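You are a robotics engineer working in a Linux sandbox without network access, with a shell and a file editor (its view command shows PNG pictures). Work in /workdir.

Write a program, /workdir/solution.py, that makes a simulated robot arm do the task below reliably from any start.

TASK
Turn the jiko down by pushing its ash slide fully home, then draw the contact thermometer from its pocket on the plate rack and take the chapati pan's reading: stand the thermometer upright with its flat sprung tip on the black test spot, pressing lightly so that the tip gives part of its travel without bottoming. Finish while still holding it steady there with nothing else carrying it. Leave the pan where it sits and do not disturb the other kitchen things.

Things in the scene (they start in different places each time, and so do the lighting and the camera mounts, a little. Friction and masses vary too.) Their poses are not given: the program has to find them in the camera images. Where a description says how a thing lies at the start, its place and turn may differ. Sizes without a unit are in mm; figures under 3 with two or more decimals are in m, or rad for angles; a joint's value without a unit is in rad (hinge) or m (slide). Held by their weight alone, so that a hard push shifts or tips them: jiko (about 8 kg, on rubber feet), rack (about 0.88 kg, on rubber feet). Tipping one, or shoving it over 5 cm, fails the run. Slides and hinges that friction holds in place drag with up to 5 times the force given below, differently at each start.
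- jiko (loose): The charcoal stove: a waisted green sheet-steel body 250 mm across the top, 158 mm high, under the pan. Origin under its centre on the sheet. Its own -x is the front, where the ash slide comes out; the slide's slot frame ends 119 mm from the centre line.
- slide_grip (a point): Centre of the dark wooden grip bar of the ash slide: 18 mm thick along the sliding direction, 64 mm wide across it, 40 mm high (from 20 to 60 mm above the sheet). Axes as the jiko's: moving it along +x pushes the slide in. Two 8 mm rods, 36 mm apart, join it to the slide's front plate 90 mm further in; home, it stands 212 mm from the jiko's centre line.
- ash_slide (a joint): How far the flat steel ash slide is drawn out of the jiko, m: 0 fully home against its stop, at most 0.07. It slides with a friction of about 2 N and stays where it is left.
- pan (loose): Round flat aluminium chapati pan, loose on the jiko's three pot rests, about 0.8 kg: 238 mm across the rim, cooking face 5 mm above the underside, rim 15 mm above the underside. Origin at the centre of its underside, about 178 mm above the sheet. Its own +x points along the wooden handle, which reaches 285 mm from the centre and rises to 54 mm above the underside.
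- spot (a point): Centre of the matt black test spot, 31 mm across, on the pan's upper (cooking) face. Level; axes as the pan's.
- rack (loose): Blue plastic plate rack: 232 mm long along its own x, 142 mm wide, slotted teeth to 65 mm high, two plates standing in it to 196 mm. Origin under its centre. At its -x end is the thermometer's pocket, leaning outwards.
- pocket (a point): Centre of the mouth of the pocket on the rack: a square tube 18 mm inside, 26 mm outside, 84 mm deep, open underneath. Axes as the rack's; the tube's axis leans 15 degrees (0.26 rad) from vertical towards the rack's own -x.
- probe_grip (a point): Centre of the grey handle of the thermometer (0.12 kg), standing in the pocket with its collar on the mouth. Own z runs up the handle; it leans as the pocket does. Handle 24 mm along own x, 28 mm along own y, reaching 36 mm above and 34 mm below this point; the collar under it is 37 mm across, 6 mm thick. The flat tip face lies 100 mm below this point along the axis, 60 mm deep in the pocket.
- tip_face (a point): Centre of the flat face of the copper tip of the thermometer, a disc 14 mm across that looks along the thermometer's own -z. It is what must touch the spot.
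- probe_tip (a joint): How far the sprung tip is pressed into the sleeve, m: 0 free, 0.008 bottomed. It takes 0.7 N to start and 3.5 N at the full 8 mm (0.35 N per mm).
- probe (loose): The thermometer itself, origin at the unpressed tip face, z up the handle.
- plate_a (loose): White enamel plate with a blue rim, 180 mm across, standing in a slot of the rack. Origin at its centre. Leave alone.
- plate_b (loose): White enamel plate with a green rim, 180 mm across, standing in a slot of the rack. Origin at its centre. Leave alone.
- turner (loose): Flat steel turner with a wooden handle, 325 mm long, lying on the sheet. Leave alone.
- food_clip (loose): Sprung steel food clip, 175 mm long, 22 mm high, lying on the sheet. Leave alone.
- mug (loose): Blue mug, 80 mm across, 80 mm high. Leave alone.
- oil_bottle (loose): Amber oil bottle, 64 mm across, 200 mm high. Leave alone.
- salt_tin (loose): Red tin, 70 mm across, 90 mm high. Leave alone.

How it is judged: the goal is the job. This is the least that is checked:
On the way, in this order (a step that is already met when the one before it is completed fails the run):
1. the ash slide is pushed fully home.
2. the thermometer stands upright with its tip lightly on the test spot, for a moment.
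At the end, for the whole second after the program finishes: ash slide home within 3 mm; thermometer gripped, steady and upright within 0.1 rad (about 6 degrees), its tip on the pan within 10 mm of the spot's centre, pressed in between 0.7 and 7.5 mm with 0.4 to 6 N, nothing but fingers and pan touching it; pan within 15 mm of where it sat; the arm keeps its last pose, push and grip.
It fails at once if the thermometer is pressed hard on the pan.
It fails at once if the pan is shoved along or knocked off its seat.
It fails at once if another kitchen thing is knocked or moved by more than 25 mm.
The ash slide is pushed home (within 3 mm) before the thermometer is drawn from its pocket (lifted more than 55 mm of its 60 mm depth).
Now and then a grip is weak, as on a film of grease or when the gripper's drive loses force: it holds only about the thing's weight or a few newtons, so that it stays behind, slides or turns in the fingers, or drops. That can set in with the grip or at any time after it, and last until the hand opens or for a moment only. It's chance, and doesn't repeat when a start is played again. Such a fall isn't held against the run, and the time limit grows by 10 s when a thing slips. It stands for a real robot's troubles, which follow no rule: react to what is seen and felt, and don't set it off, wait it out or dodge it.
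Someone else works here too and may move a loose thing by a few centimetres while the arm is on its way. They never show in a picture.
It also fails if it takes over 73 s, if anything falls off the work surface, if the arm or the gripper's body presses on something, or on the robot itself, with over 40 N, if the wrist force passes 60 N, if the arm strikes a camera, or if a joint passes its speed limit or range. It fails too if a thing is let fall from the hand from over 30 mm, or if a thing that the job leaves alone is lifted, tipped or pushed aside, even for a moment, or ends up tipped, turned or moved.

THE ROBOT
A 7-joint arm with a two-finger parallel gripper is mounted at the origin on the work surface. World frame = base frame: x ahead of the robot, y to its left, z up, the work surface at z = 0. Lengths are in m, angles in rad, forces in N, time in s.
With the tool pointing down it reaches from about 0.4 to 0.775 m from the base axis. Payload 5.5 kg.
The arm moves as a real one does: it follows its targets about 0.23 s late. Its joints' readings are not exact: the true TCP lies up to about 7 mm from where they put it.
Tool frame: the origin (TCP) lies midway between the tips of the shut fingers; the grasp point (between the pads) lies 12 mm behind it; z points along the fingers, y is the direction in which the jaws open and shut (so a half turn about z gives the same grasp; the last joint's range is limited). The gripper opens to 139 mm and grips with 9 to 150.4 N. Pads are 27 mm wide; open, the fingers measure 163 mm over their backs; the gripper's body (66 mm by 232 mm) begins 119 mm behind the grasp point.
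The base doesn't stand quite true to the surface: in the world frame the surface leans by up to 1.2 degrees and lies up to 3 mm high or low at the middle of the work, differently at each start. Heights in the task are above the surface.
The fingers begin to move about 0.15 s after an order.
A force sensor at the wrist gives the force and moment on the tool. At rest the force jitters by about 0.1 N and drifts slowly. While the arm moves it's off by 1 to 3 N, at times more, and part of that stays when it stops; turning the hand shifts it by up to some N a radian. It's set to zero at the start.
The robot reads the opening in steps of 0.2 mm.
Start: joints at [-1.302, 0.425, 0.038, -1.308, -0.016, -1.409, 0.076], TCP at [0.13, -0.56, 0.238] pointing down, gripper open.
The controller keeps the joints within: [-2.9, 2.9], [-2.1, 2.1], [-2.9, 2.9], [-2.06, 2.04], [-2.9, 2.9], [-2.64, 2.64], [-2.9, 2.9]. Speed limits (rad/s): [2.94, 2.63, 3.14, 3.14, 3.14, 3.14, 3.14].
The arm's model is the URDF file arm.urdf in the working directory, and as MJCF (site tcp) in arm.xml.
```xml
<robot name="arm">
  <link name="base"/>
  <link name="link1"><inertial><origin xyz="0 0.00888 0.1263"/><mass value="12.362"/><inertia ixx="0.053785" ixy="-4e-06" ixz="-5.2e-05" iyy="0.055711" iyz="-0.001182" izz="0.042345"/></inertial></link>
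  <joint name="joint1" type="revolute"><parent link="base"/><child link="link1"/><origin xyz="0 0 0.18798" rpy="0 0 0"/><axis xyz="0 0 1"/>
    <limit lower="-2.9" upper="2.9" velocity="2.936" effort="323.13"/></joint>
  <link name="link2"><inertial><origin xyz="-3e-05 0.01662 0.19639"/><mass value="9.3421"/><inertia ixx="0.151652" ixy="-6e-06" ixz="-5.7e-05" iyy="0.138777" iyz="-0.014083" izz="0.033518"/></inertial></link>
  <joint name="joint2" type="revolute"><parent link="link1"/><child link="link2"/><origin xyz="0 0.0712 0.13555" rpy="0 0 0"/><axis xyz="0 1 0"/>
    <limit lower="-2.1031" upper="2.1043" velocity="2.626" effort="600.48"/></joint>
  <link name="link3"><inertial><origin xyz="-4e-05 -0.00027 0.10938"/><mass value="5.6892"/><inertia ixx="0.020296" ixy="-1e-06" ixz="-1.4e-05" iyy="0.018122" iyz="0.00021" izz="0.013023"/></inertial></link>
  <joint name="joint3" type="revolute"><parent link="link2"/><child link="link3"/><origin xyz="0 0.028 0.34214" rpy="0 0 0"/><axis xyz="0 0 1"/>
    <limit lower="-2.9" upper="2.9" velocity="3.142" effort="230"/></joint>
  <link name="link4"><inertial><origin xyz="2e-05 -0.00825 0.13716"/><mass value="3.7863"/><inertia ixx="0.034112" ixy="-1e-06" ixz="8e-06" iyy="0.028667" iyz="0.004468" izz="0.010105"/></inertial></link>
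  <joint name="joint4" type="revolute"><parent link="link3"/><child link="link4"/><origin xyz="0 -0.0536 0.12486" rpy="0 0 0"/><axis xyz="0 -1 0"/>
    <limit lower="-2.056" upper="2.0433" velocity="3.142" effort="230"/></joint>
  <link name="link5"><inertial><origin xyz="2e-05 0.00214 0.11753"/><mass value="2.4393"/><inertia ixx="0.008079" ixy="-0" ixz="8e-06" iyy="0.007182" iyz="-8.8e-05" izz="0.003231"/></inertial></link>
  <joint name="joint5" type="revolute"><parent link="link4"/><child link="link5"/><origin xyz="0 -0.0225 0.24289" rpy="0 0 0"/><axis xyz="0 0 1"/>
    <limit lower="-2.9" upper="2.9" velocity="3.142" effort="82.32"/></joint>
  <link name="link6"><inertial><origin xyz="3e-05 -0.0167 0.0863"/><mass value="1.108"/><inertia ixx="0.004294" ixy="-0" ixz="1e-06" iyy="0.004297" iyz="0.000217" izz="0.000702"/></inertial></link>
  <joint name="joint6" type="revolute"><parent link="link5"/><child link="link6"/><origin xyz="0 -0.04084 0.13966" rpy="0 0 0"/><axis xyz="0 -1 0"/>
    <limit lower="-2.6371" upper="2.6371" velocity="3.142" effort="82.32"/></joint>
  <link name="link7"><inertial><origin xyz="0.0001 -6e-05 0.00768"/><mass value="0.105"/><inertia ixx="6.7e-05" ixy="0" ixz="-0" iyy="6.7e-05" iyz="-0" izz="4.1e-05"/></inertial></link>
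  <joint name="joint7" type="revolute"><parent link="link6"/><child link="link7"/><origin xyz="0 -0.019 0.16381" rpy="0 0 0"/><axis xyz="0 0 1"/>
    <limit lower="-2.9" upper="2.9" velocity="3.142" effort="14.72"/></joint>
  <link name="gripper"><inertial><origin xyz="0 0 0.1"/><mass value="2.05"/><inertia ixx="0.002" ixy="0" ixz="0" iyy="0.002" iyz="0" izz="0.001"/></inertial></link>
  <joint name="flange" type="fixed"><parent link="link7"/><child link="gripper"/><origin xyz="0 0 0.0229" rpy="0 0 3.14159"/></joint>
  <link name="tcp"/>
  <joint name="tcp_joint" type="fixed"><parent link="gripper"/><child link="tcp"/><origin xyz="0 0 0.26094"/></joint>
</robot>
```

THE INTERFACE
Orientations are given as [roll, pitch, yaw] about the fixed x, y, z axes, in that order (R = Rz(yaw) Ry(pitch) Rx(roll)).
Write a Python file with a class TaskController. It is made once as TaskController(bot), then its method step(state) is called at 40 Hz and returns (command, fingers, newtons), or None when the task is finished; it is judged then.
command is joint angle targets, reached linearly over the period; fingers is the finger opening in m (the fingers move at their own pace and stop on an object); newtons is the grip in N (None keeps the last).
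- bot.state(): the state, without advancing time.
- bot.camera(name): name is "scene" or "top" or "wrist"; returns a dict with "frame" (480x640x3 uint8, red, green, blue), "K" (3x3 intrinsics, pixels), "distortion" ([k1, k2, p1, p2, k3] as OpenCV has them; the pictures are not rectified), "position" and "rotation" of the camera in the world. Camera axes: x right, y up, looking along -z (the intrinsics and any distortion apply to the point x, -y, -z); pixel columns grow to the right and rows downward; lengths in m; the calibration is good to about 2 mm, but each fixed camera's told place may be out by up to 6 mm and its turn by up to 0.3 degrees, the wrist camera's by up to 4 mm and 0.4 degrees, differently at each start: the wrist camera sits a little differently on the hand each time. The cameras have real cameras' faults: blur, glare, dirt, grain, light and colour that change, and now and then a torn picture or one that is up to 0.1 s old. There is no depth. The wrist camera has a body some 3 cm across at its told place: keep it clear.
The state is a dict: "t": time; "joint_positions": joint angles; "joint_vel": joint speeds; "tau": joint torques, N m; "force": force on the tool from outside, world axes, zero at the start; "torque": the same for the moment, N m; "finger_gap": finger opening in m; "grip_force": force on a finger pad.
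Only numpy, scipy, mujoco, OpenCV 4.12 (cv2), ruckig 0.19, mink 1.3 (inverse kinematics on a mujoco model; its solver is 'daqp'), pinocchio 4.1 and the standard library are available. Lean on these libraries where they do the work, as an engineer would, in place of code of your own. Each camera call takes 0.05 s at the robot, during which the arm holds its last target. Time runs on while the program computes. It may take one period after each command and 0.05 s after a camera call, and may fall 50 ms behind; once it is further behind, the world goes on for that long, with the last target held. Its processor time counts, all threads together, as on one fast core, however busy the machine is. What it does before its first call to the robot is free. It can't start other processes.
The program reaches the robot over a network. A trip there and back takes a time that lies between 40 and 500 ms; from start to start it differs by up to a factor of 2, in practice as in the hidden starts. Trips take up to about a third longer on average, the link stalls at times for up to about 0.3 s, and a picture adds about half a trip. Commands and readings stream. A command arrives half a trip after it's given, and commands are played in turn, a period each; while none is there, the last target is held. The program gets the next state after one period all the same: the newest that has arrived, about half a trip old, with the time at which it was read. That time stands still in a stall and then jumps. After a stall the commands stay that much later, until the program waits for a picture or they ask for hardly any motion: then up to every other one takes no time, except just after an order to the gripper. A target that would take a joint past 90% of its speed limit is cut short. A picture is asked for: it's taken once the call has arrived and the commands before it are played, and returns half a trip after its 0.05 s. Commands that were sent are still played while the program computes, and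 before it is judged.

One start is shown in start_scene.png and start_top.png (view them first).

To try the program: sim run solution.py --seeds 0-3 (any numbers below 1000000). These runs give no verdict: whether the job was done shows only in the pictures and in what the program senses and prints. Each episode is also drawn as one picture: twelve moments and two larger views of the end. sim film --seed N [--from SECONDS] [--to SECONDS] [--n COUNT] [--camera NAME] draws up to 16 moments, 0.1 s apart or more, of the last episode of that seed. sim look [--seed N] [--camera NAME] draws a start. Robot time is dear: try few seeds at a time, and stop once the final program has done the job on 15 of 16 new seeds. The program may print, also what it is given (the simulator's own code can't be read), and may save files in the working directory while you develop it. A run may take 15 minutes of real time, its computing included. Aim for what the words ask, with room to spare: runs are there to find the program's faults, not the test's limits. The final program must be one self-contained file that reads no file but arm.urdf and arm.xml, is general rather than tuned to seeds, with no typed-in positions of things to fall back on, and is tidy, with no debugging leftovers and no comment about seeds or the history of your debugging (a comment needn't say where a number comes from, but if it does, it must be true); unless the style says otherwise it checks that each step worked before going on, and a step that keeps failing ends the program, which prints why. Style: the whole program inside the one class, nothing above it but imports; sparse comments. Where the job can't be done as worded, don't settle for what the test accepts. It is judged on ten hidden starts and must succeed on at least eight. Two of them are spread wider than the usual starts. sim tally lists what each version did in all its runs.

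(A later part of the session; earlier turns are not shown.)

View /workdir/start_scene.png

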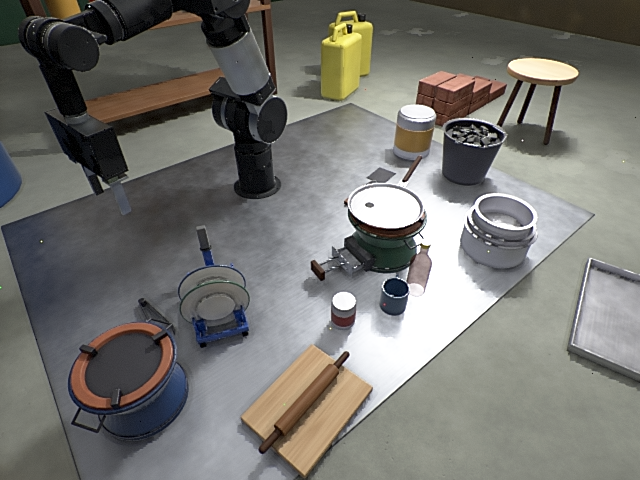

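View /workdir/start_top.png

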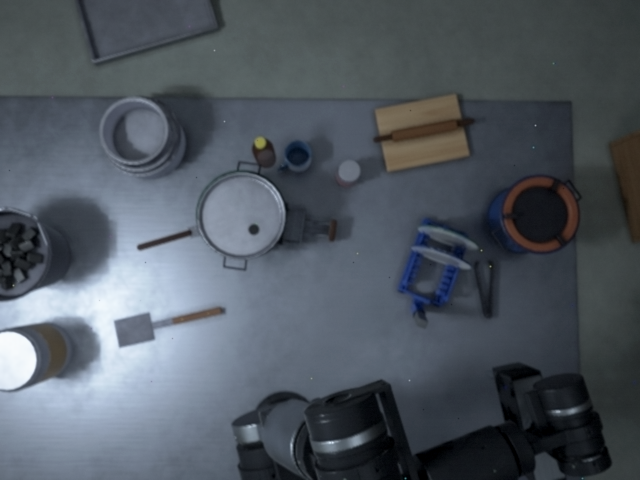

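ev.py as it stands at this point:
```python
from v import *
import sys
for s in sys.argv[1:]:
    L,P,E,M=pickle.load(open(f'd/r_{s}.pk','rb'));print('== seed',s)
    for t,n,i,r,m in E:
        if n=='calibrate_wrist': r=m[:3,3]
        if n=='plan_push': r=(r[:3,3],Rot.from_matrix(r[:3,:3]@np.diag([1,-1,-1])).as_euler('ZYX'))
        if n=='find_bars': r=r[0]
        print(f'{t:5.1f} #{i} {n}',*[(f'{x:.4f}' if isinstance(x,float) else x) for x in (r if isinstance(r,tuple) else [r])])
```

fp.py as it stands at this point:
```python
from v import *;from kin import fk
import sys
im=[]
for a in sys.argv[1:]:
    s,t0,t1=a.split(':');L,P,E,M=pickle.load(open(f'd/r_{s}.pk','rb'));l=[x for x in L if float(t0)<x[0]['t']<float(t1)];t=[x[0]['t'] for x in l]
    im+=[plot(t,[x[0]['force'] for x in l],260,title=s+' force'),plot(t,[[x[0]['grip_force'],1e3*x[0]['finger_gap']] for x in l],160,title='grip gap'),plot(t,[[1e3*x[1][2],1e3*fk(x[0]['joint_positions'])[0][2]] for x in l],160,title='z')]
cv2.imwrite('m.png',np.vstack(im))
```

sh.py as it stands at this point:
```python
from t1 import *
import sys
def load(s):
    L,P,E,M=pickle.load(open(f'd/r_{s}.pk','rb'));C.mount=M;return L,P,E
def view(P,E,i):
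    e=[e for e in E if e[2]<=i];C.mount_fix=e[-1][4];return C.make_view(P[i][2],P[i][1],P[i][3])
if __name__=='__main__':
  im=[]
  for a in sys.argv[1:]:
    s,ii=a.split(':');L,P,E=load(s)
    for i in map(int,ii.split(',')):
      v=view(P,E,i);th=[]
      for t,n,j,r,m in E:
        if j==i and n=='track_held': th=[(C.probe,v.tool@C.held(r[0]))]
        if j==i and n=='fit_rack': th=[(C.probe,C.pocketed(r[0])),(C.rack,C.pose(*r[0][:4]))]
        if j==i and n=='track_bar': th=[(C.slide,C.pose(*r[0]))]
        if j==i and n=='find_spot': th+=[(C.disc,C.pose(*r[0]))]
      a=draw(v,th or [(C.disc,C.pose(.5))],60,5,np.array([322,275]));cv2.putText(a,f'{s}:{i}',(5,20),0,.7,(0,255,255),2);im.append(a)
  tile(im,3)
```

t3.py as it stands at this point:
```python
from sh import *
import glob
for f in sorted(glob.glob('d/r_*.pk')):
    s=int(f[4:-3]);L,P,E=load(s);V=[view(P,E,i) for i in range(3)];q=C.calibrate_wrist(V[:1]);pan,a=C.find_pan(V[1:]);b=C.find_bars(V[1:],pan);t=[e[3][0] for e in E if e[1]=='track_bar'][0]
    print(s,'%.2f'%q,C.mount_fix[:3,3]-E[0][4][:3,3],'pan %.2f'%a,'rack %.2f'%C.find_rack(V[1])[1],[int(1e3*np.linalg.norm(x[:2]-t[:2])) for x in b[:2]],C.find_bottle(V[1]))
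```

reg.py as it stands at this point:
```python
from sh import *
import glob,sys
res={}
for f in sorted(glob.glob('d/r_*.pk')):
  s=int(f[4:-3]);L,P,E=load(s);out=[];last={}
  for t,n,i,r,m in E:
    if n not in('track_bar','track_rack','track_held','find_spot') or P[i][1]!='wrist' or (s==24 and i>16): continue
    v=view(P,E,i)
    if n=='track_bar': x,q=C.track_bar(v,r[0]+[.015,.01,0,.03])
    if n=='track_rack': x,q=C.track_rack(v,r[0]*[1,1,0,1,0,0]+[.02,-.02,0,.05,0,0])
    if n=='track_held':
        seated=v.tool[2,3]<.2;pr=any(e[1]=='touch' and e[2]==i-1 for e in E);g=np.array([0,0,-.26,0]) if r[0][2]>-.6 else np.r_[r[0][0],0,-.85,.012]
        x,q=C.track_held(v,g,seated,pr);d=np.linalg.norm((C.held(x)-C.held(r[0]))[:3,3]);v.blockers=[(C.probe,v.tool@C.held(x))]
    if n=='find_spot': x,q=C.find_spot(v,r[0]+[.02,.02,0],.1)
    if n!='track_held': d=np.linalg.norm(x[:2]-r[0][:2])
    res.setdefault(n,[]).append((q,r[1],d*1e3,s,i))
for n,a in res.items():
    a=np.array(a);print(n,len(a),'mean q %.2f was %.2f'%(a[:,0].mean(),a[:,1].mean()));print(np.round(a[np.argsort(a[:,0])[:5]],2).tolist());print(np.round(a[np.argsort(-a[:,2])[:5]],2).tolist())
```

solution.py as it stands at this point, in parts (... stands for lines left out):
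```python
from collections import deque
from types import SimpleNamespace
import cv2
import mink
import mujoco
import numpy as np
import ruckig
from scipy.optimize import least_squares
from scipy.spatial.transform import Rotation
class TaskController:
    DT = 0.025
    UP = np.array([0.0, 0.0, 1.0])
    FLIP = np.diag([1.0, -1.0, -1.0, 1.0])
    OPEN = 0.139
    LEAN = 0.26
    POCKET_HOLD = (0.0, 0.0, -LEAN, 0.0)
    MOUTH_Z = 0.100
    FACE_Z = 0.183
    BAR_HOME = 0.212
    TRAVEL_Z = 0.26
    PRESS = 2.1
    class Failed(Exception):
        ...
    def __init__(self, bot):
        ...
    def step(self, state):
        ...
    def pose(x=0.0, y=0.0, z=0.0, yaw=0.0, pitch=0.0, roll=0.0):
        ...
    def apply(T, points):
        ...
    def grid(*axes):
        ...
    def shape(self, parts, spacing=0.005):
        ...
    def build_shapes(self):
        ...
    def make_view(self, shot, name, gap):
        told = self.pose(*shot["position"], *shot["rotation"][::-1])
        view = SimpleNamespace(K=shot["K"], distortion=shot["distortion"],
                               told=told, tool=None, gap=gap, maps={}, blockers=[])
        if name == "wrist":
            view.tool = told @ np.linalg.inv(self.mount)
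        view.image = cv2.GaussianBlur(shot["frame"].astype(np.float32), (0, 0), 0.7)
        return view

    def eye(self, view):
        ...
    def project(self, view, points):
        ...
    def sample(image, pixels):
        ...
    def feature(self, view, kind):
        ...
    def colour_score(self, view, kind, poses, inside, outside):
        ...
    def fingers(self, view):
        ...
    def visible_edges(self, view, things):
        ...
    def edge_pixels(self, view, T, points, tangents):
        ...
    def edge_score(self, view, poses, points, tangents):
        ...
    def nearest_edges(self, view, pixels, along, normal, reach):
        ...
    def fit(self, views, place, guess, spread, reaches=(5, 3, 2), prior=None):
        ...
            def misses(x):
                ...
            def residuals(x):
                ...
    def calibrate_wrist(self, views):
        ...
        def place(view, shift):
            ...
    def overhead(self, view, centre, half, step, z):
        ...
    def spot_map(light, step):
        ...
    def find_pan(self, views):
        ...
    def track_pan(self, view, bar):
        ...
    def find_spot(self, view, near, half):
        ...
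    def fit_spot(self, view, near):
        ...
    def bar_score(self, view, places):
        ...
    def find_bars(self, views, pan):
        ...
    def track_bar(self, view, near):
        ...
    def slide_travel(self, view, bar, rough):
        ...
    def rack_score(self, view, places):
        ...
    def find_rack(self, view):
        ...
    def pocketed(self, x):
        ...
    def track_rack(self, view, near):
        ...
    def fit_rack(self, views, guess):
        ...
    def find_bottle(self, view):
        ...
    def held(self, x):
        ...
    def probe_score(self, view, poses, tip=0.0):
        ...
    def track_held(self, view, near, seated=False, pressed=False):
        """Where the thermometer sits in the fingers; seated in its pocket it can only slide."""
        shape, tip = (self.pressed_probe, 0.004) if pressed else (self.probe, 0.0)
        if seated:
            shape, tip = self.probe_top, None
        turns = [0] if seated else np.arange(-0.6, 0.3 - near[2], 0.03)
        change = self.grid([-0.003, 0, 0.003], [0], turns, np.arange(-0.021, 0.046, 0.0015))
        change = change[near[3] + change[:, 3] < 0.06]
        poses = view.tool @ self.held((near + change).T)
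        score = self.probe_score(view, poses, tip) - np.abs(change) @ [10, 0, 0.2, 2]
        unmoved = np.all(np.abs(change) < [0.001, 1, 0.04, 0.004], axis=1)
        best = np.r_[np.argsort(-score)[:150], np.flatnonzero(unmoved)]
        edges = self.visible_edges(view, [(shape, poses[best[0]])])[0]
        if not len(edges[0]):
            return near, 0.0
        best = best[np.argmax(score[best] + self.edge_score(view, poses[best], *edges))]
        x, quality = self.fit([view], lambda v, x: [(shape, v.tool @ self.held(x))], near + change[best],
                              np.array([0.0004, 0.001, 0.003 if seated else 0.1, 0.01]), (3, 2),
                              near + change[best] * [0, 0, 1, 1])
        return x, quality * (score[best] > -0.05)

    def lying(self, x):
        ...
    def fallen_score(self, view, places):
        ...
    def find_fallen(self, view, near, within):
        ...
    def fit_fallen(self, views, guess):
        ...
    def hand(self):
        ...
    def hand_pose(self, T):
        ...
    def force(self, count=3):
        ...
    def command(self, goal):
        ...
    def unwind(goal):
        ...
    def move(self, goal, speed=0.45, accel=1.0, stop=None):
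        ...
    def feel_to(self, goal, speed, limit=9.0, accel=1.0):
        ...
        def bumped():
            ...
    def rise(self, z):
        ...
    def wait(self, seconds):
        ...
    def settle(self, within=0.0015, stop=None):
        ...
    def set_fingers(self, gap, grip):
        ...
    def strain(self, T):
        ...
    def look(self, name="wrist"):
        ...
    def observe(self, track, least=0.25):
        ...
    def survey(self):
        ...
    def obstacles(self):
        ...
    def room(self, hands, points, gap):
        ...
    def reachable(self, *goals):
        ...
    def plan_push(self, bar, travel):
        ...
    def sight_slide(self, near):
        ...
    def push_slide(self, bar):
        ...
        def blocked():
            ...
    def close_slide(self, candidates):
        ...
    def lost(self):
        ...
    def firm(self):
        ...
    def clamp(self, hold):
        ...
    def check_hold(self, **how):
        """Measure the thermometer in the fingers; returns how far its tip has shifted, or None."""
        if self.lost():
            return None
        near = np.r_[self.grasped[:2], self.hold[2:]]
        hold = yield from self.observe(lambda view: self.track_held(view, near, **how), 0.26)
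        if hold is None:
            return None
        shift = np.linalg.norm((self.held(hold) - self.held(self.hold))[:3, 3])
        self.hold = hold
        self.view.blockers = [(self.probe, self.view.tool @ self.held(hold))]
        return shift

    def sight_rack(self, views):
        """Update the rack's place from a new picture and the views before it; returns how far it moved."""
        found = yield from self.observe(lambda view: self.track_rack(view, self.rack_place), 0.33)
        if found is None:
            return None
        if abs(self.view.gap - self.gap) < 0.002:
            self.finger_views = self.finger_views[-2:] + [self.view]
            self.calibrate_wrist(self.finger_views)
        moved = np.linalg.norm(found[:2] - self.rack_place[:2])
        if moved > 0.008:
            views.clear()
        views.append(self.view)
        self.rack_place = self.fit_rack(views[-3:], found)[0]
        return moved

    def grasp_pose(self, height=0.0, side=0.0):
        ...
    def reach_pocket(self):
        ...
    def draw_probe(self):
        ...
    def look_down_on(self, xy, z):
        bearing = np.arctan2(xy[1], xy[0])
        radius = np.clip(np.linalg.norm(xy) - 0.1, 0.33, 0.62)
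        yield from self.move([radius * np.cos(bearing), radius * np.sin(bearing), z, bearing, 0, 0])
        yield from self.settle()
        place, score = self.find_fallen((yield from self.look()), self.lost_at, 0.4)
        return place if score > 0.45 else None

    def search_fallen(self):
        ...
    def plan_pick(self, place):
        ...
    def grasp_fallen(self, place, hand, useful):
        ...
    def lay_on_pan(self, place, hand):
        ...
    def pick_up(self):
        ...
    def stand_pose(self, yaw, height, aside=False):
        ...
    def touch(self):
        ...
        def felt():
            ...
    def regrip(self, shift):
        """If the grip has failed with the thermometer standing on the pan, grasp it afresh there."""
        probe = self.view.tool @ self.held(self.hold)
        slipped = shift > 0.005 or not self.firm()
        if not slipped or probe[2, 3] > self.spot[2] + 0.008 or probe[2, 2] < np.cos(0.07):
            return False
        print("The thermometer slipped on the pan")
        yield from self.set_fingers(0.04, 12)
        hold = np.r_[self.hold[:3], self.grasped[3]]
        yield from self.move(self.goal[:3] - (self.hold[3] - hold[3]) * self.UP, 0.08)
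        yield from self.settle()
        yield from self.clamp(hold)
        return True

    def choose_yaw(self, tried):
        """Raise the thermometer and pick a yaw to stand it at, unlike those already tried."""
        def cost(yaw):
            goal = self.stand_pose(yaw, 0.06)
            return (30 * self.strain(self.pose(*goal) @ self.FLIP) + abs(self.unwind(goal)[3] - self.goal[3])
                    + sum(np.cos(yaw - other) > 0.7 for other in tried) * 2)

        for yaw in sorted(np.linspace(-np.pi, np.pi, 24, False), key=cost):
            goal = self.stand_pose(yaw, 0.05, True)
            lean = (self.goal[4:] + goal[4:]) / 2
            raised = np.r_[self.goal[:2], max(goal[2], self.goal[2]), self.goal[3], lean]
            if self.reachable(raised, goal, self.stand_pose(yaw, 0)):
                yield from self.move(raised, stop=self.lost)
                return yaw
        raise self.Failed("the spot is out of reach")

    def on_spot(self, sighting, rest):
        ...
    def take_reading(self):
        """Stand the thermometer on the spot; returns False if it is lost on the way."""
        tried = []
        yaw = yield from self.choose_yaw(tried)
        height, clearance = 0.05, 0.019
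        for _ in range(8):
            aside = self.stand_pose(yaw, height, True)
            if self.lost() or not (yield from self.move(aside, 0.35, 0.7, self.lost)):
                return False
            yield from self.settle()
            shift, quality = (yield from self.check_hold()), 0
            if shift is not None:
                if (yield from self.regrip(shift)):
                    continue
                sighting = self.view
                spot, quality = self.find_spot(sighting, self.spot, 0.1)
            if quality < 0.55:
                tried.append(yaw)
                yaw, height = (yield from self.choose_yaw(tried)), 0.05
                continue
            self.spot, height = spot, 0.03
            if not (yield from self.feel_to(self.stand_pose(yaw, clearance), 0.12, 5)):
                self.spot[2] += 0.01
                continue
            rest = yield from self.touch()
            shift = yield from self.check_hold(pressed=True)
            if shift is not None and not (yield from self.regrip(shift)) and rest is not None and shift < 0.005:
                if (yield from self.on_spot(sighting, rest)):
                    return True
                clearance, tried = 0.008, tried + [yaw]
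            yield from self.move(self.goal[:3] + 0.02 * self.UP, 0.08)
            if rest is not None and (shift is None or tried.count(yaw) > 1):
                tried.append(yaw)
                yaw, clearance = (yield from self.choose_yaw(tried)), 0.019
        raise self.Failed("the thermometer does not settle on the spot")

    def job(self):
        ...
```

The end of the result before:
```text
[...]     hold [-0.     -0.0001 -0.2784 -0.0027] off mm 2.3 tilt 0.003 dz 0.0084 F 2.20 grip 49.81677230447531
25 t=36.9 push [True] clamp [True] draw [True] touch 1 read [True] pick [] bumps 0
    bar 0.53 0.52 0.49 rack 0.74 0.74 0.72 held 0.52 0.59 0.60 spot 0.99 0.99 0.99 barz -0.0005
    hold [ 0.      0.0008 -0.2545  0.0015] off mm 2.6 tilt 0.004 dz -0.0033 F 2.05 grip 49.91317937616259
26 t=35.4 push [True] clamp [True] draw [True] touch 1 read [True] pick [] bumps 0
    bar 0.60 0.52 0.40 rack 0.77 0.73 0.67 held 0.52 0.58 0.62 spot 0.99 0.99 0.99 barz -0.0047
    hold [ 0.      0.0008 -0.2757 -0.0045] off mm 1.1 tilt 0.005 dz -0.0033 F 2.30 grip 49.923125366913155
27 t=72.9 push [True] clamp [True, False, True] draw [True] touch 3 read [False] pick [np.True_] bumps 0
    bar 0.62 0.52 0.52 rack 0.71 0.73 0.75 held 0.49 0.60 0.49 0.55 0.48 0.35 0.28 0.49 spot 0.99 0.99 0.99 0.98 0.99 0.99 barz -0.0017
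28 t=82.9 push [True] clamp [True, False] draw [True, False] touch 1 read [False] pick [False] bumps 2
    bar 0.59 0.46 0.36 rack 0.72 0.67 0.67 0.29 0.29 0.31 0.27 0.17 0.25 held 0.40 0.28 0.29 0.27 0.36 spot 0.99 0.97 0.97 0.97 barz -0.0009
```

```bash
cd /workdir; python3 ev.py 24 27 28 | awk '$1>25 || /==/' | grep -v -e calib -e fit_rack -e check_hold -e '^ \[' -e find_spot -e fit_fallen; python3 fp.py 27:29:50 28:25:50; cp m.png f.png; python3 sh.py 24:11,13,15 27:12,13,14 28:11,12,13
```

View /workdir/m.png

View /workdir/f.png

```text
== seed 24
 26.1 #10 draw_probe True
 26.8 #10 choose_yaw -1.0472
 30.0 #11 track_held [-0.     -0.0001 -0.0505  0.0153] 0.0000
 30.3 #12 track_held [-0.     -0.0001 -0.0487  0.0161] 0.0000
 30.7 #13 track_held [-0.     -0.0003 -0.0376  0.0158] 0.3554
 30.7 #13 regrip False
 30.7 #13 fit_spot [0.6217 0.2097 0.1839] 0.9897
 32.2 #13 feel_to True
 39.5 #13 touch -1.4841
 39.9 #14 track_held [-0.     -0.0002 -0.2772 -0.0025] 0.4561
 39.9 #14 regrip False
 42.2 #15 track_held [-0.      0.0001 -0.0907  0.0092] 0.0000
 42.6 #16 track_held [ 0.      0.0004 -0.0955  0.0093] 0.0000
 42.9 #17 track_held [ 0.      0.0001 -0.0891  0.0092] 0.0000
 43.4 #17 choose_yaw -2.0944
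 45.9 #18 track_held [-0.      0.0001 -0.2813 -0.0023] 0.5782
 45.9 #18 regrip False
 45.9 #18 fit_spot [0.6246 0.2091 0.1839] 0.9905
 47.1 #18 feel_to True
 51.1 #18 touch -1.7140
 51.5 #19 track_held [-0.     -0.0001 -0.2784 -0.0027] 0.4946
 51.5 #19 regrip False
 51.5 #19 fit_spot [0.6236 0.2075 0.1914] 0.9458
 51.7 #19 on_spot True
 51.7 #19 take_reading True
== seed 27
 28.4 #11 track_held [-0.     -0.     -0.2902 -0.0036] 0.6030
 28.4 #11 regrip False
 28.4 #11 fit_spot [0.5103 0.2564 0.1813] 0.9885
 29.4 #11 feel_to True
 33.1 #11 touch None
 33.6 #12 track_held [-0.0001  0.0001 -0.2916 -0.004 ] 0.4924
 33.6 #12 regrip False
 35.4 #13 track_held [-0.0001 -0.0007 -0.3869  0.017 ] 0.5523
 35.4 #13 regrip False
 35.4 #13 fit_spot [0.5104 0.2562 0.1813] 0.9884
 36.7 #13 feel_to True
 38.8 #13 touch 0.0590
 39.0 #14 track_held [ 0.      0.0005 -0.3867  0.0195] 0.4753
 39.0 #14 regrip False
 39.0 #14 fit_spot [0.5162 0.2563 0.196 ] 0.9841
 39.2 #14 on_spot False
 40.9 #15 track_held [ 0.      0.001  -0.2695  0.0127] 0.3454
 40.9 #15 regrip False
 40.9 #15 fit_spot [0.515 0.258 0.196] 0.9852
 42.3 #15 feel_to True
 49.3 #15 touch None
 49.6 #16 track_held [-0.      0.0008 -0.262   0.0051] 0.2782
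 52.5 #16 clamp False
 52.5 #16 regrip True
 53.0 #16 take_reading False
 55.0 #17 find_fallen [ 0.5197  0.3601  0.2016 -1.4208 -0.0136] 0.7801
 56.7 #18 find_fallen [ 0.52    0.3575  0.2015 -1.4159 -0.0461] 0.6127
 56.7 #18 search_fallen [ 0.5201  0.3574  0.2021 -1.4141 -0.0663]
 56.7 #18 plan_pick [[ 0.1142 -0.9878  0.1063  0.5201]
 59.5 #18 feel_to True
 59.8 #19 find_fallen [ 0.5237  0.3595  0.2002 -1.4463 -0.0172] 0.5866
 61.0 #19 feel_to True
 64.6 #19 clamp True
 65.6 #19 grasp_fallen True
 65.6 #19 pick_up True
 66.7 #19 choose_yaw -1.3090
 68.9 #20 track_held [-0.0127 -0.0004 -0.7473  0.0251] 0.4926
 68.9 #20 regrip False
 68.9 #20 fit_spot [0.5168 0.2529 0.196 ] 0.9940
 70.0 #20 feel_to True
== seed 28
 26.0 #10 draw_probe True
 26.7 #10 choose_yaw -1.3090
 29.9 #11 track_held [-0.0001  0.0004 -0.2337  0.0013] 0.2784
 29.9 #11 regrip False
 29.9 #11 fit_spot [0.6516 0.1274 0.1821] 0.9741
 31.5 #11 feel_to False
 32.8 #12 track_held [-0.      0.0008 -0.3626  0.0076] 0.2908
 32.8 #12 regrip False
 32.8 #12 fit_spot [0.653  0.1249 0.1921] 0.9727
 35.4 #12 feel_to False
 37.0 #13 track_held [-0.     -0.     -0.3638  0.0106] 0.2704
 37.0 #13 regrip False
 37.0 #13 fit_spot [0.6552 0.1211 0.2021] 0.9713
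 38.2 #13 feel_to True
 40.6 #13 touch -1.5559
 41.0 #14 track_held [-0.      0.0007 -0.3163  0.0139] 0.3571
 44.1 #14 clamp False
 44.1 #14 regrip True
 44.5 #14 take_reading False
 47.2 #15 find_fallen [ 0.3339  0.4857  0.0169 -1.2802  0.0576] 0.5853
 49.8 #16 find_fallen [0.8597 0.0685 0.0171 2.5531 0.    ] 0.0000
 52.7 #17 find_fallen [ 0.6964  0.4063  0.202  -1.7648 -0.0014] 0.5358
 55.3 #18 find_fallen [ 0.7774  0.3538  0.2011 -2.067  -0.0222] 0.5791
 57.3 #19 find_fallen [ 0.7636 -0.0691  0.017  -3.0195 -0.0033] 0.5751
 59.9 #20 find_fallen [ 0.8029  0.0062  0.0167 -1.2022 -0.0415] 0.5350
 62.0 #21 find_fallen [ 0.6714 -0.0884  0.0177  1.7591  0.0101] 0.5004
 64.1 #22 find_fallen [ 0.8054  0.009   0.0165 -1.5415 -0.0225] 0.4688
 64.1 #22 search_fallen None
 64.1 #22 pick_up False
 66.5 #23 track_rack [ 0.4425 -0.3075 -0.0021 -0.0071  0.     -0.0056] 0.2864
 66.8 #24 track_rack [ 0.4429 -0.3074 -0.0015 -0.0081  0.0002 -0.0118] 0.2913
 67.2 #25 track_rack [ 0.4427 -0.3072 -0.0016 -0.0102  0.0001 -0.0069] 0.3094
 68.6 #26 track_rack [ 0.4428 -0.3072 -0.0026 -0.0238  0.0002 -0.003 ] 0.2654
 68.9 #27 track_rack [ 0.4444 -0.3064 -0.0032 -0.0184 -0.0003 -0.0067] 0.1741
 69.3 #28 track_rack [ 0.4431 -0.3071 -0.0019 -0.0038 -0.0001 -0.0048] 0.2485
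 69.3 #28 draw_probe False
 71.7 #29 find_fallen [ 0.7021  0.0237  0.0171 -1.2035  0.0073] 0.4611
 74.2 #30 find_fallen [ 0.9018 -0.2498  0.0178 -2.7124  0.0195] 0.0000
 77.0 #31 find_fallen [ 0.7397 -0.3623  0.0172  0.5006 -0.0208] 0.4407
 79.5 #32 find_fallen [0.6963 0.0176 0.2019 2.8102 0.0063] 0.4204
 81.5 #33 find_fallen [ 0.7883 -0.2049  0.0165 -1.6767 -0.0119] 0.4654
```

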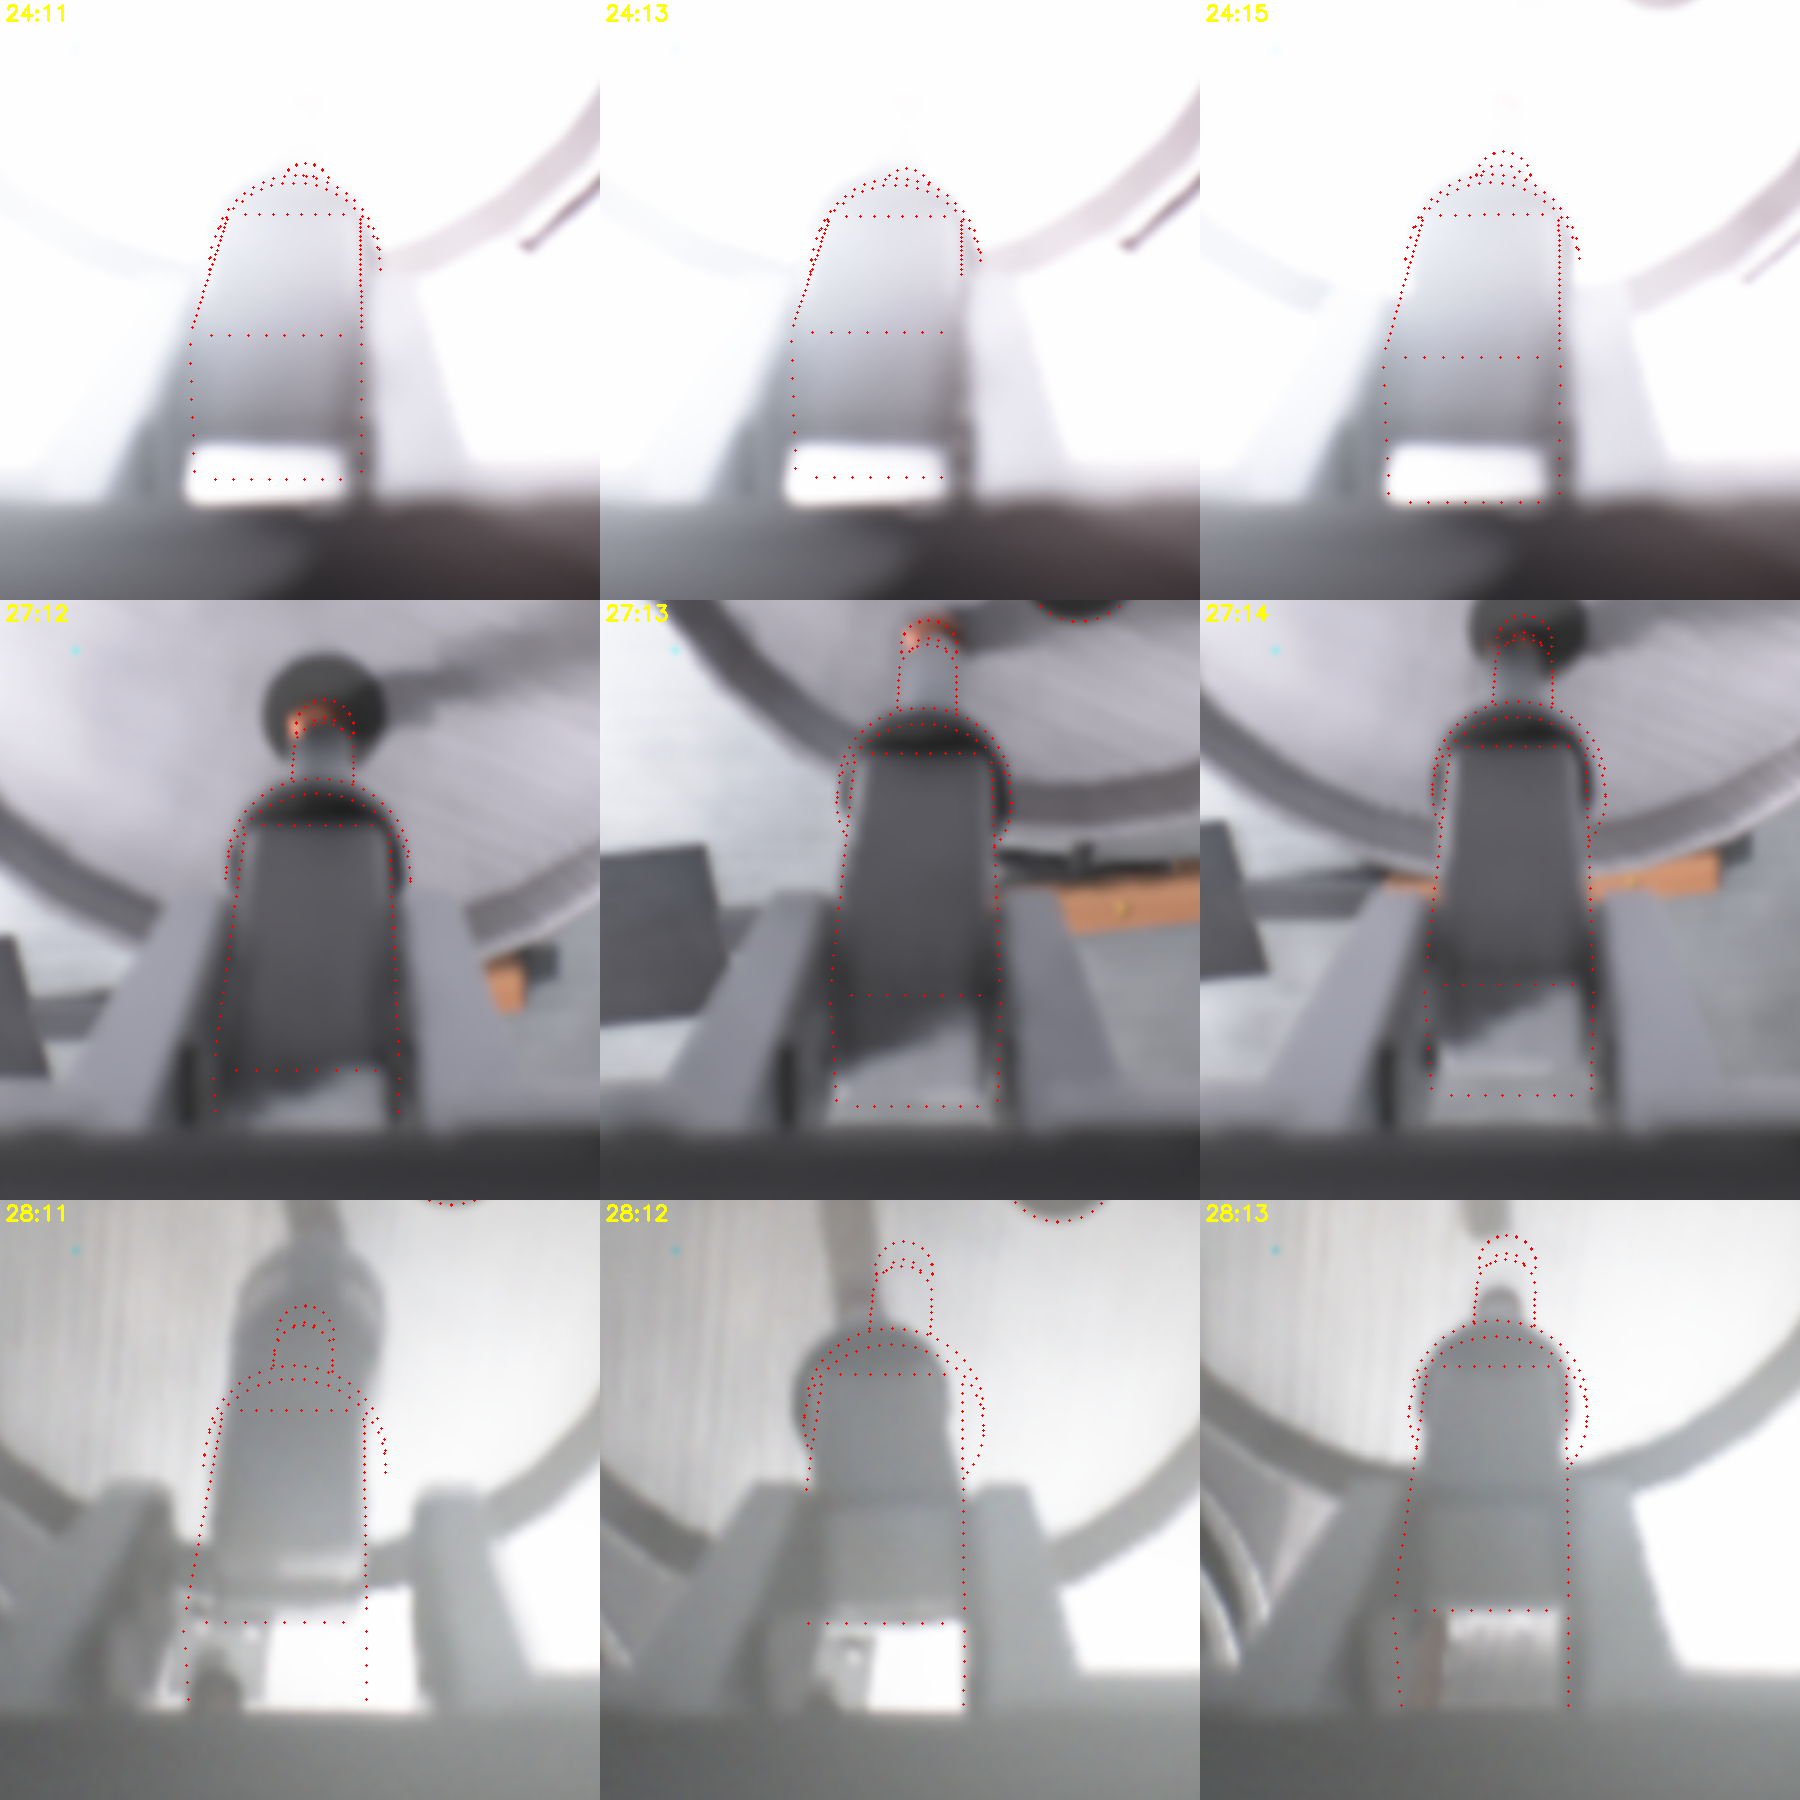

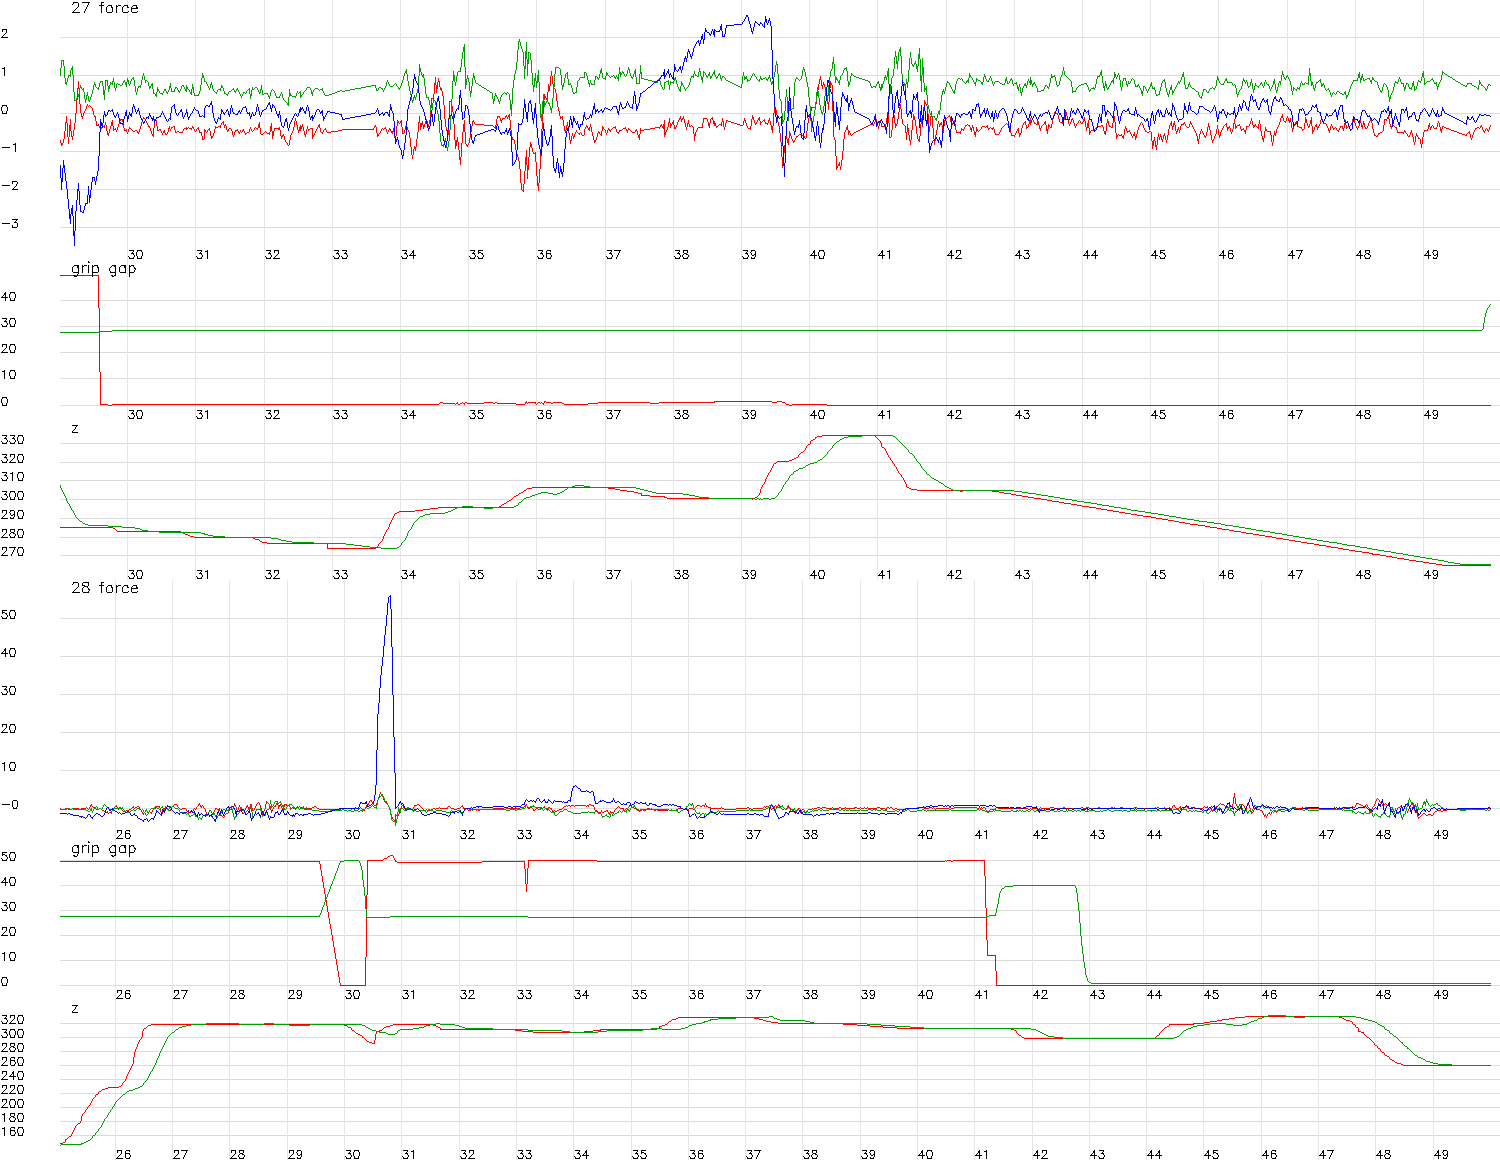

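```bash
cd /workdir; python3 - <<'E'
s=open('vis.txt').read()
s=s.replace('''        view.image = cv2.GaussianBlur(shot["frame"].astype(np.float32), (0, 0), 0.7)
''','''        haze = np.clip(np.percentile(shot["frame"][::4, ::4], 1) - 25, 0, 150)
        levels = np.maximum(np.arange(256) - haze, 0) * 255 / (255 - haze)
        view.image = cv2.GaussianBlur(cv2.LUT(shot["frame"], levels.astype(np.float32)), (0, 0), 0.7)
''')
a=s.index("        turns = [0] if seated");b=s.index("    def lying")
s=s[:a]+'''
        def refine(changes):
            poses = view.tool @ self.held((near + changes).T)
            edges = self.visible_edges(view, [(shape, poses[0])])[0]
            if not len(edges[0]):
                return near, 0.0
            score = self.probe_score(view, poses, tip) + self.edge_score(view, poses, *edges)
            change = changes[np.argmax(score - np.abs(changes) @ penalty)]
            return self.fit([view], lambda v, x: [(shape, v.tool @ self.held(x))], near + change,
                            np.array([0.0004, 0.001, 0.003 if seated else 0.05, 0.01]), (3, 2),
                            near + change * [0, 0, 1, 1])

        penalty = [10, 0, 0.2, 2]
        turns = [0] if seated else np.arange(-0.6, 0.3 - near[2], 0.03)
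        changes = self.grid([0, -0.003, 0.003], [0], turns, np.arange(-0.021, 0.06 - near[3], 0.0015))
        score = self.probe_score(view, view.tool @ self.held((near + changes).T), tip)
        score -= np.abs(changes) @ penalty
        moved = refine(changes[np.argsort(-score)[:150]])
        still = refine(changes[np.all(np.abs(changes) < [0.001, 1, 0.04, 0.004], axis=1)])
        return moved if score.max() > 0.1 and moved[1] > max(still[1] + 0.08, 0.38) else still

'''+s[b:]
open('vis.txt','w').write(s)
s=open('act.txt').read()
s=s.replace("self.rack_place), 0.33)","self.rack_place), 0.4)").replace("place if score > 0.45 else","place if score > 0.5 else").replace("**how), 0.26)","**how), 0.3)")
a=s.index("    def touch");b=s.index("        print(\"The thermometer slipped")
s=s[:a]+'''    def touch(self, height):
        """Lower the tip until its spring is about half pressed; returns the unloaded force or None."""
        yield from self.wait(0.3)
        start, rest = self.goal[:3], self.force(12)[2]

        def felt():
            return self.force(4)[2] - rest > 0.85 or self.lost()

        for depth, speed in ((max(height - 0.016, 0), 0.01), (height + 0.025, 0.006)):
            if not (yield from self.move(start - depth * self.UP, speed, stop=felt)):
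                break
        else:
            return None
        yield from self.move([*self.goal[:2], self.hand()[2, 3] - 0.003], 0.02)
        for _ in range(3):
            yield from self.wait(0.75)
            excess = self.force(10)[2] - rest - self.PRESS
            if not self.firm() or excess < 0.4 - self.PRESS:
                break
            if abs(excess) < 0.35:
                return rest
            yield from self.move(self.goal[:3] + np.clip(excess / 350, -0.003, 0.004) * self.UP, 0.015)
        return None

    def regrip(self, shift):
        """If the grip has failed with the thermometer standing on the pan, grasp it afresh there."""
        probe = self.view.tool @ self.held(self.hold)
        slipped = shift > 0.005 or not self.firm()
        if not slipped or probe[2, 3] > self.spot[2] + 0.017 or probe[2, 2] < np.cos(0.07):
            return False
'''+s[b:]
s=s.replace("height, clearance = 0.05, 0.019","height = 0.045").replace("yaw, height = (yield from self.choose_yaw(tried)), 0.05","yaw, height = (yield from self.choose_yaw(tried)), 0.045").replace("self.stand_pose(yaw, 0.05, True)","self.stand_pose(yaw, 0.055, True)")
a=s.index("            self.spot, height = spot, 0.03");b=s.index("        raise self.Failed(\"the thermometer does not settle")
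s=s[:a]+'''            self.spot = spot
            clearance, height = height - 0.007, 0.028
            if not (yield from self.feel_to(self.stand_pose(yaw, clearance), 0.12, 5)):
                height = 0.045
                continue
            rest = yield from self.touch(clearance)
            shift = yield from self.check_hold(pressed=True)
            if shift is not None and not (yield from self.regrip(shift)):
                if rest is not None and shift < 0.005 and (yield from self.on_spot(sighting, rest)):
                    return True
            yield from self.move(self.goal[:3] + 0.02 * self.UP, 0.08)
            tried.append(yaw)
            if shift is None or tried.count(yaw) > 2:
                yaw, height = (yield from self.choose_yaw(tried)), 0.045
'''+s[b:]
s=s.replace('''        def cost(yaw):
            goal = self.stand_pose(yaw, 0.06)''','''        def cost(yaw):
            goal = self.stand_pose(yaw, 0.055)''')
open('act.txt','w').write(s)
E
sed -i 's/ or (s==24 and i>16)//; s/a\[:,0\])\[:5\]/a[:,0])[:14]/; s/a\[:,2\])\[:5\]/a[:,2])[:12]/' reg.py; python3 reg.py; python3 t3.py 2>&1 | tail -3
```

```text
track_bar 99 mean q 0.58 was 0.55
[[0.42, 0.41, 0.24, 7.0, 5.0], [0.42, 0.59, 2.21, 14.0, 5.0], [0.44, 0.4, 2.0, 2.0, 5.0], [0.45, 0.49, 0.42, 25.0, 6.0], [0.46, 0.4, 0.06, 26.0, 6.0], [0.46, 0.46, 0.01, 19.0, 5.0], [0.46, 0.43, 0.48, 22.0, 6.0], [0.46, 0.48, 0.76, 16.0, 5.0], [0.47, 0.45, 1.87, 13.0, 5.0], [0.48, 0.5, 1.1, 6.0, 5.0], [0.48, 0.52, 2.11, 13.0, 4.0], [0.48, 0.54, 12.48, 4.0, 9.0], [0.49, 0.53, 1.33, 25.0, 3.0], [0.49, 0.38, 5.66, 11.0, 6.0]]
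[[0.48, 0.54, 12.48, 4.0, 9.0], [0.49, 0.59, 11.59, 4.0, 12.0], [0.64, 0.49, 9.65, 4.0, 13.0], [0.49, 0.38, 5.66, 11.0, 6.0], [0.64, 0.57, 4.95, 14.0, 4.0], [0.62, 0.52, 4.59, 1.0, 3.0], [0.62, 0.6, 4.45, 12.0, 4.0], [0.5, 0.62, 3.85, 16.0, 3.0], [0.65, 0.66, 3.75, 17.0, 3.0], [0.55, 0.52, 3.19, 18.0, 3.0], [0.56, 0.49, 2.77, 4.0, 3.0], [0.52, 0.43, 2.73, 2.0, 4.0]]
track_rack 100 mean q 0.70 was 0.70
[[0.2, 0.17, 1.85, 28.0, 27.0], [0.24, 0.25, 4.21, 28.0, 28.0], [0.27, 0.27, 0.37, 28.0, 26.0], [0.28, 0.29, 2.98, 28.0, 24.0], [0.3, 0.29, 0.92, 28.0, 23.0], [0.3, 0.31, 0.67, 28.0, 25.0], [0.61, 0.63, 0.39, 2.0, 7.0], [0.61, 0.63, 0.12, 9.0, 8.0], [0.61, 0.61, 0.63, 5.0, 6.0], [0.62, 0.62, 0.83, 9.0, 9.0], [0.63, 0.74, 1.27, 21.0, 9.0], [0.65, 0.78, 0.08, 6.0, 8.0], [0.65, 0.65, 0.02, 17.0, 6.0], [0.65, 0.67, 1.19, 26.0, 9.0]]
[[0.69, 0.43, 8.1, 6.0, 6.0], [0.24, 0.25, 4.21, 28.0, 28.0], [0.28, 0.29, 2.98, 28.0, 24.0], [0.74, 0.73, 2.08, 3.0, 8.0], [0.76, 0.71, 2.0, 4.0, 17.0], [0.2, 0.17, 1.85, 28.0, 27.0], [0.66, 0.48, 1.76, 3.0, 6.0], [0.74, 0.69, 1.28, 0.0, 8.0], [0.63, 0.74, 1.27, 21.0, 9.0], [0.65, 0.67, 1.19, 26.0, 9.0], [0.66, 0.71, 1.12, 19.0, 7.0], [0.3, 0.29, 0.92, 28.0, 23.0]]
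track_held 107 mean q 0.55 was 0.52
[[0.28, 0.29, 7.54, 28.0, 12.0], [0.29, 0.36, 13.26, 28.0, 14.0], [0.3, 0.28, 9.54, 27.0, 16.0], [0.3, 0.28, 2.84, 28.0, 11.0], [0.31, 0.0, 29.3, 24.0, 11.0], [0.31, 0.0, 29.88, 24.0, 12.0], [0.32, 0.36, 30.49, 24.0, 13.0], [0.34, 0.27, 12.88, 28.0, 13.0], [0.35, 0.0, 22.55, 24.0, 17.0], [0.36, 0.0, 21.96, 24.0, 16.0], [0.36, 0.36, 0.05, 19.0, 13.0], [0.38, 0.35, 10.05, 27.0, 15.0], [0.38, 0.0, 22.42, 24.0, 15.0], [0.41, 0.39, 0.08, 7.0, 11.0]]
[[0.32, 0.36, 30.49, 24.0, 13.0], [0.31, 0.0, 29.88, 24.0, 12.0], [0.31, 0.0, 29.3, 24.0, 11.0], [0.35, 0.0, 22.55, 24.0, 17.0], [0.38, 0.0, 22.42, 24.0, 15.0], [0.36, 0.0, 21.96, 24.0, 16.0], [0.29, 0.36, 13.26, 28.0, 14.0], [0.34, 0.27, 12.88, 28.0, 13.0], [0.38, 0.35, 10.05, 27.0, 15.0], [0.3, 0.28, 9.54, 27.0, 16.0], [0.28, 0.29, 7.54, 28.0, 12.0], [0.57, 0.53, 6.18, 5.0, 15.0]]
find_spot 38 mean q 0.99 was 0.96
[[0.97, 0.93, 0.08, 6.0, 10.0], [0.97, 0.97, 0.01, 28.0, 13.0], [0.97, 0.97, 0.03, 18.0, 10.0], [0.98, 0.97, 0.0, 28.0, 12.0], [0.98, 0.97, 0.01, 28.0, 11.0], [0.98, 0.98, 0.02, 9.0, 11.0], [0.98, 0.98, 0.05, 2.0, 12.0], [0.98, 0.98, 0.02, 2.0, 10.0], [0.98, 0.65, 0.78, 11.0, 11.0], [0.99, 0.99, 0.01, 27.0, 15.0], [0.99, 0.99, 0.06, 7.0, 10.0], [0.99, 0.99, 0.02, 10.0, 17.0], [0.99, 0.99, 0.02, 15.0, 10.0], [0.99, 0.99, 0.04, 22.0, 18.0]]
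[[0.99, 0.57, 1.2, 0.0, 11.0], [0.99, 0.7, 0.91, 4.0, 19.0], [0.98, 0.65, 0.78, 11.0, 11.0], [0.99, 0.96, 0.41, 12.0, 10.0], [0.99, 0.99, 0.08, 14.0, 12.0], [0.97, 0.93, 0.08, 6.0, 10.0], [0.99, 0.99, 0.07, 8.0, 11.0], [0.99, 0.99, 0.07, 5.0, 14.0], [0.99, 0.99, 0.06, 17.0, 10.0], [0.99, 0.99, 0.06, 7.0, 10.0], [0.99, 0.99, 0.05, 13.0, 10.0], [0.98, 0.98, 0.05, 2.0, 12.0]]
    print(s,'%.2f'%q,C.mount_fix[:3,3]-E[0][4][:3,3],'pan %.2f'%a,'rack %.2f'%C.find_rack(V[1])[1],[int(1e3*np.linalg.norm(x[:2]-t[:2])) for x in b[:2]],C.find_bottle(V[1]))
            ~~~~~~^~
TypeError: must be real number, not NoneType
```

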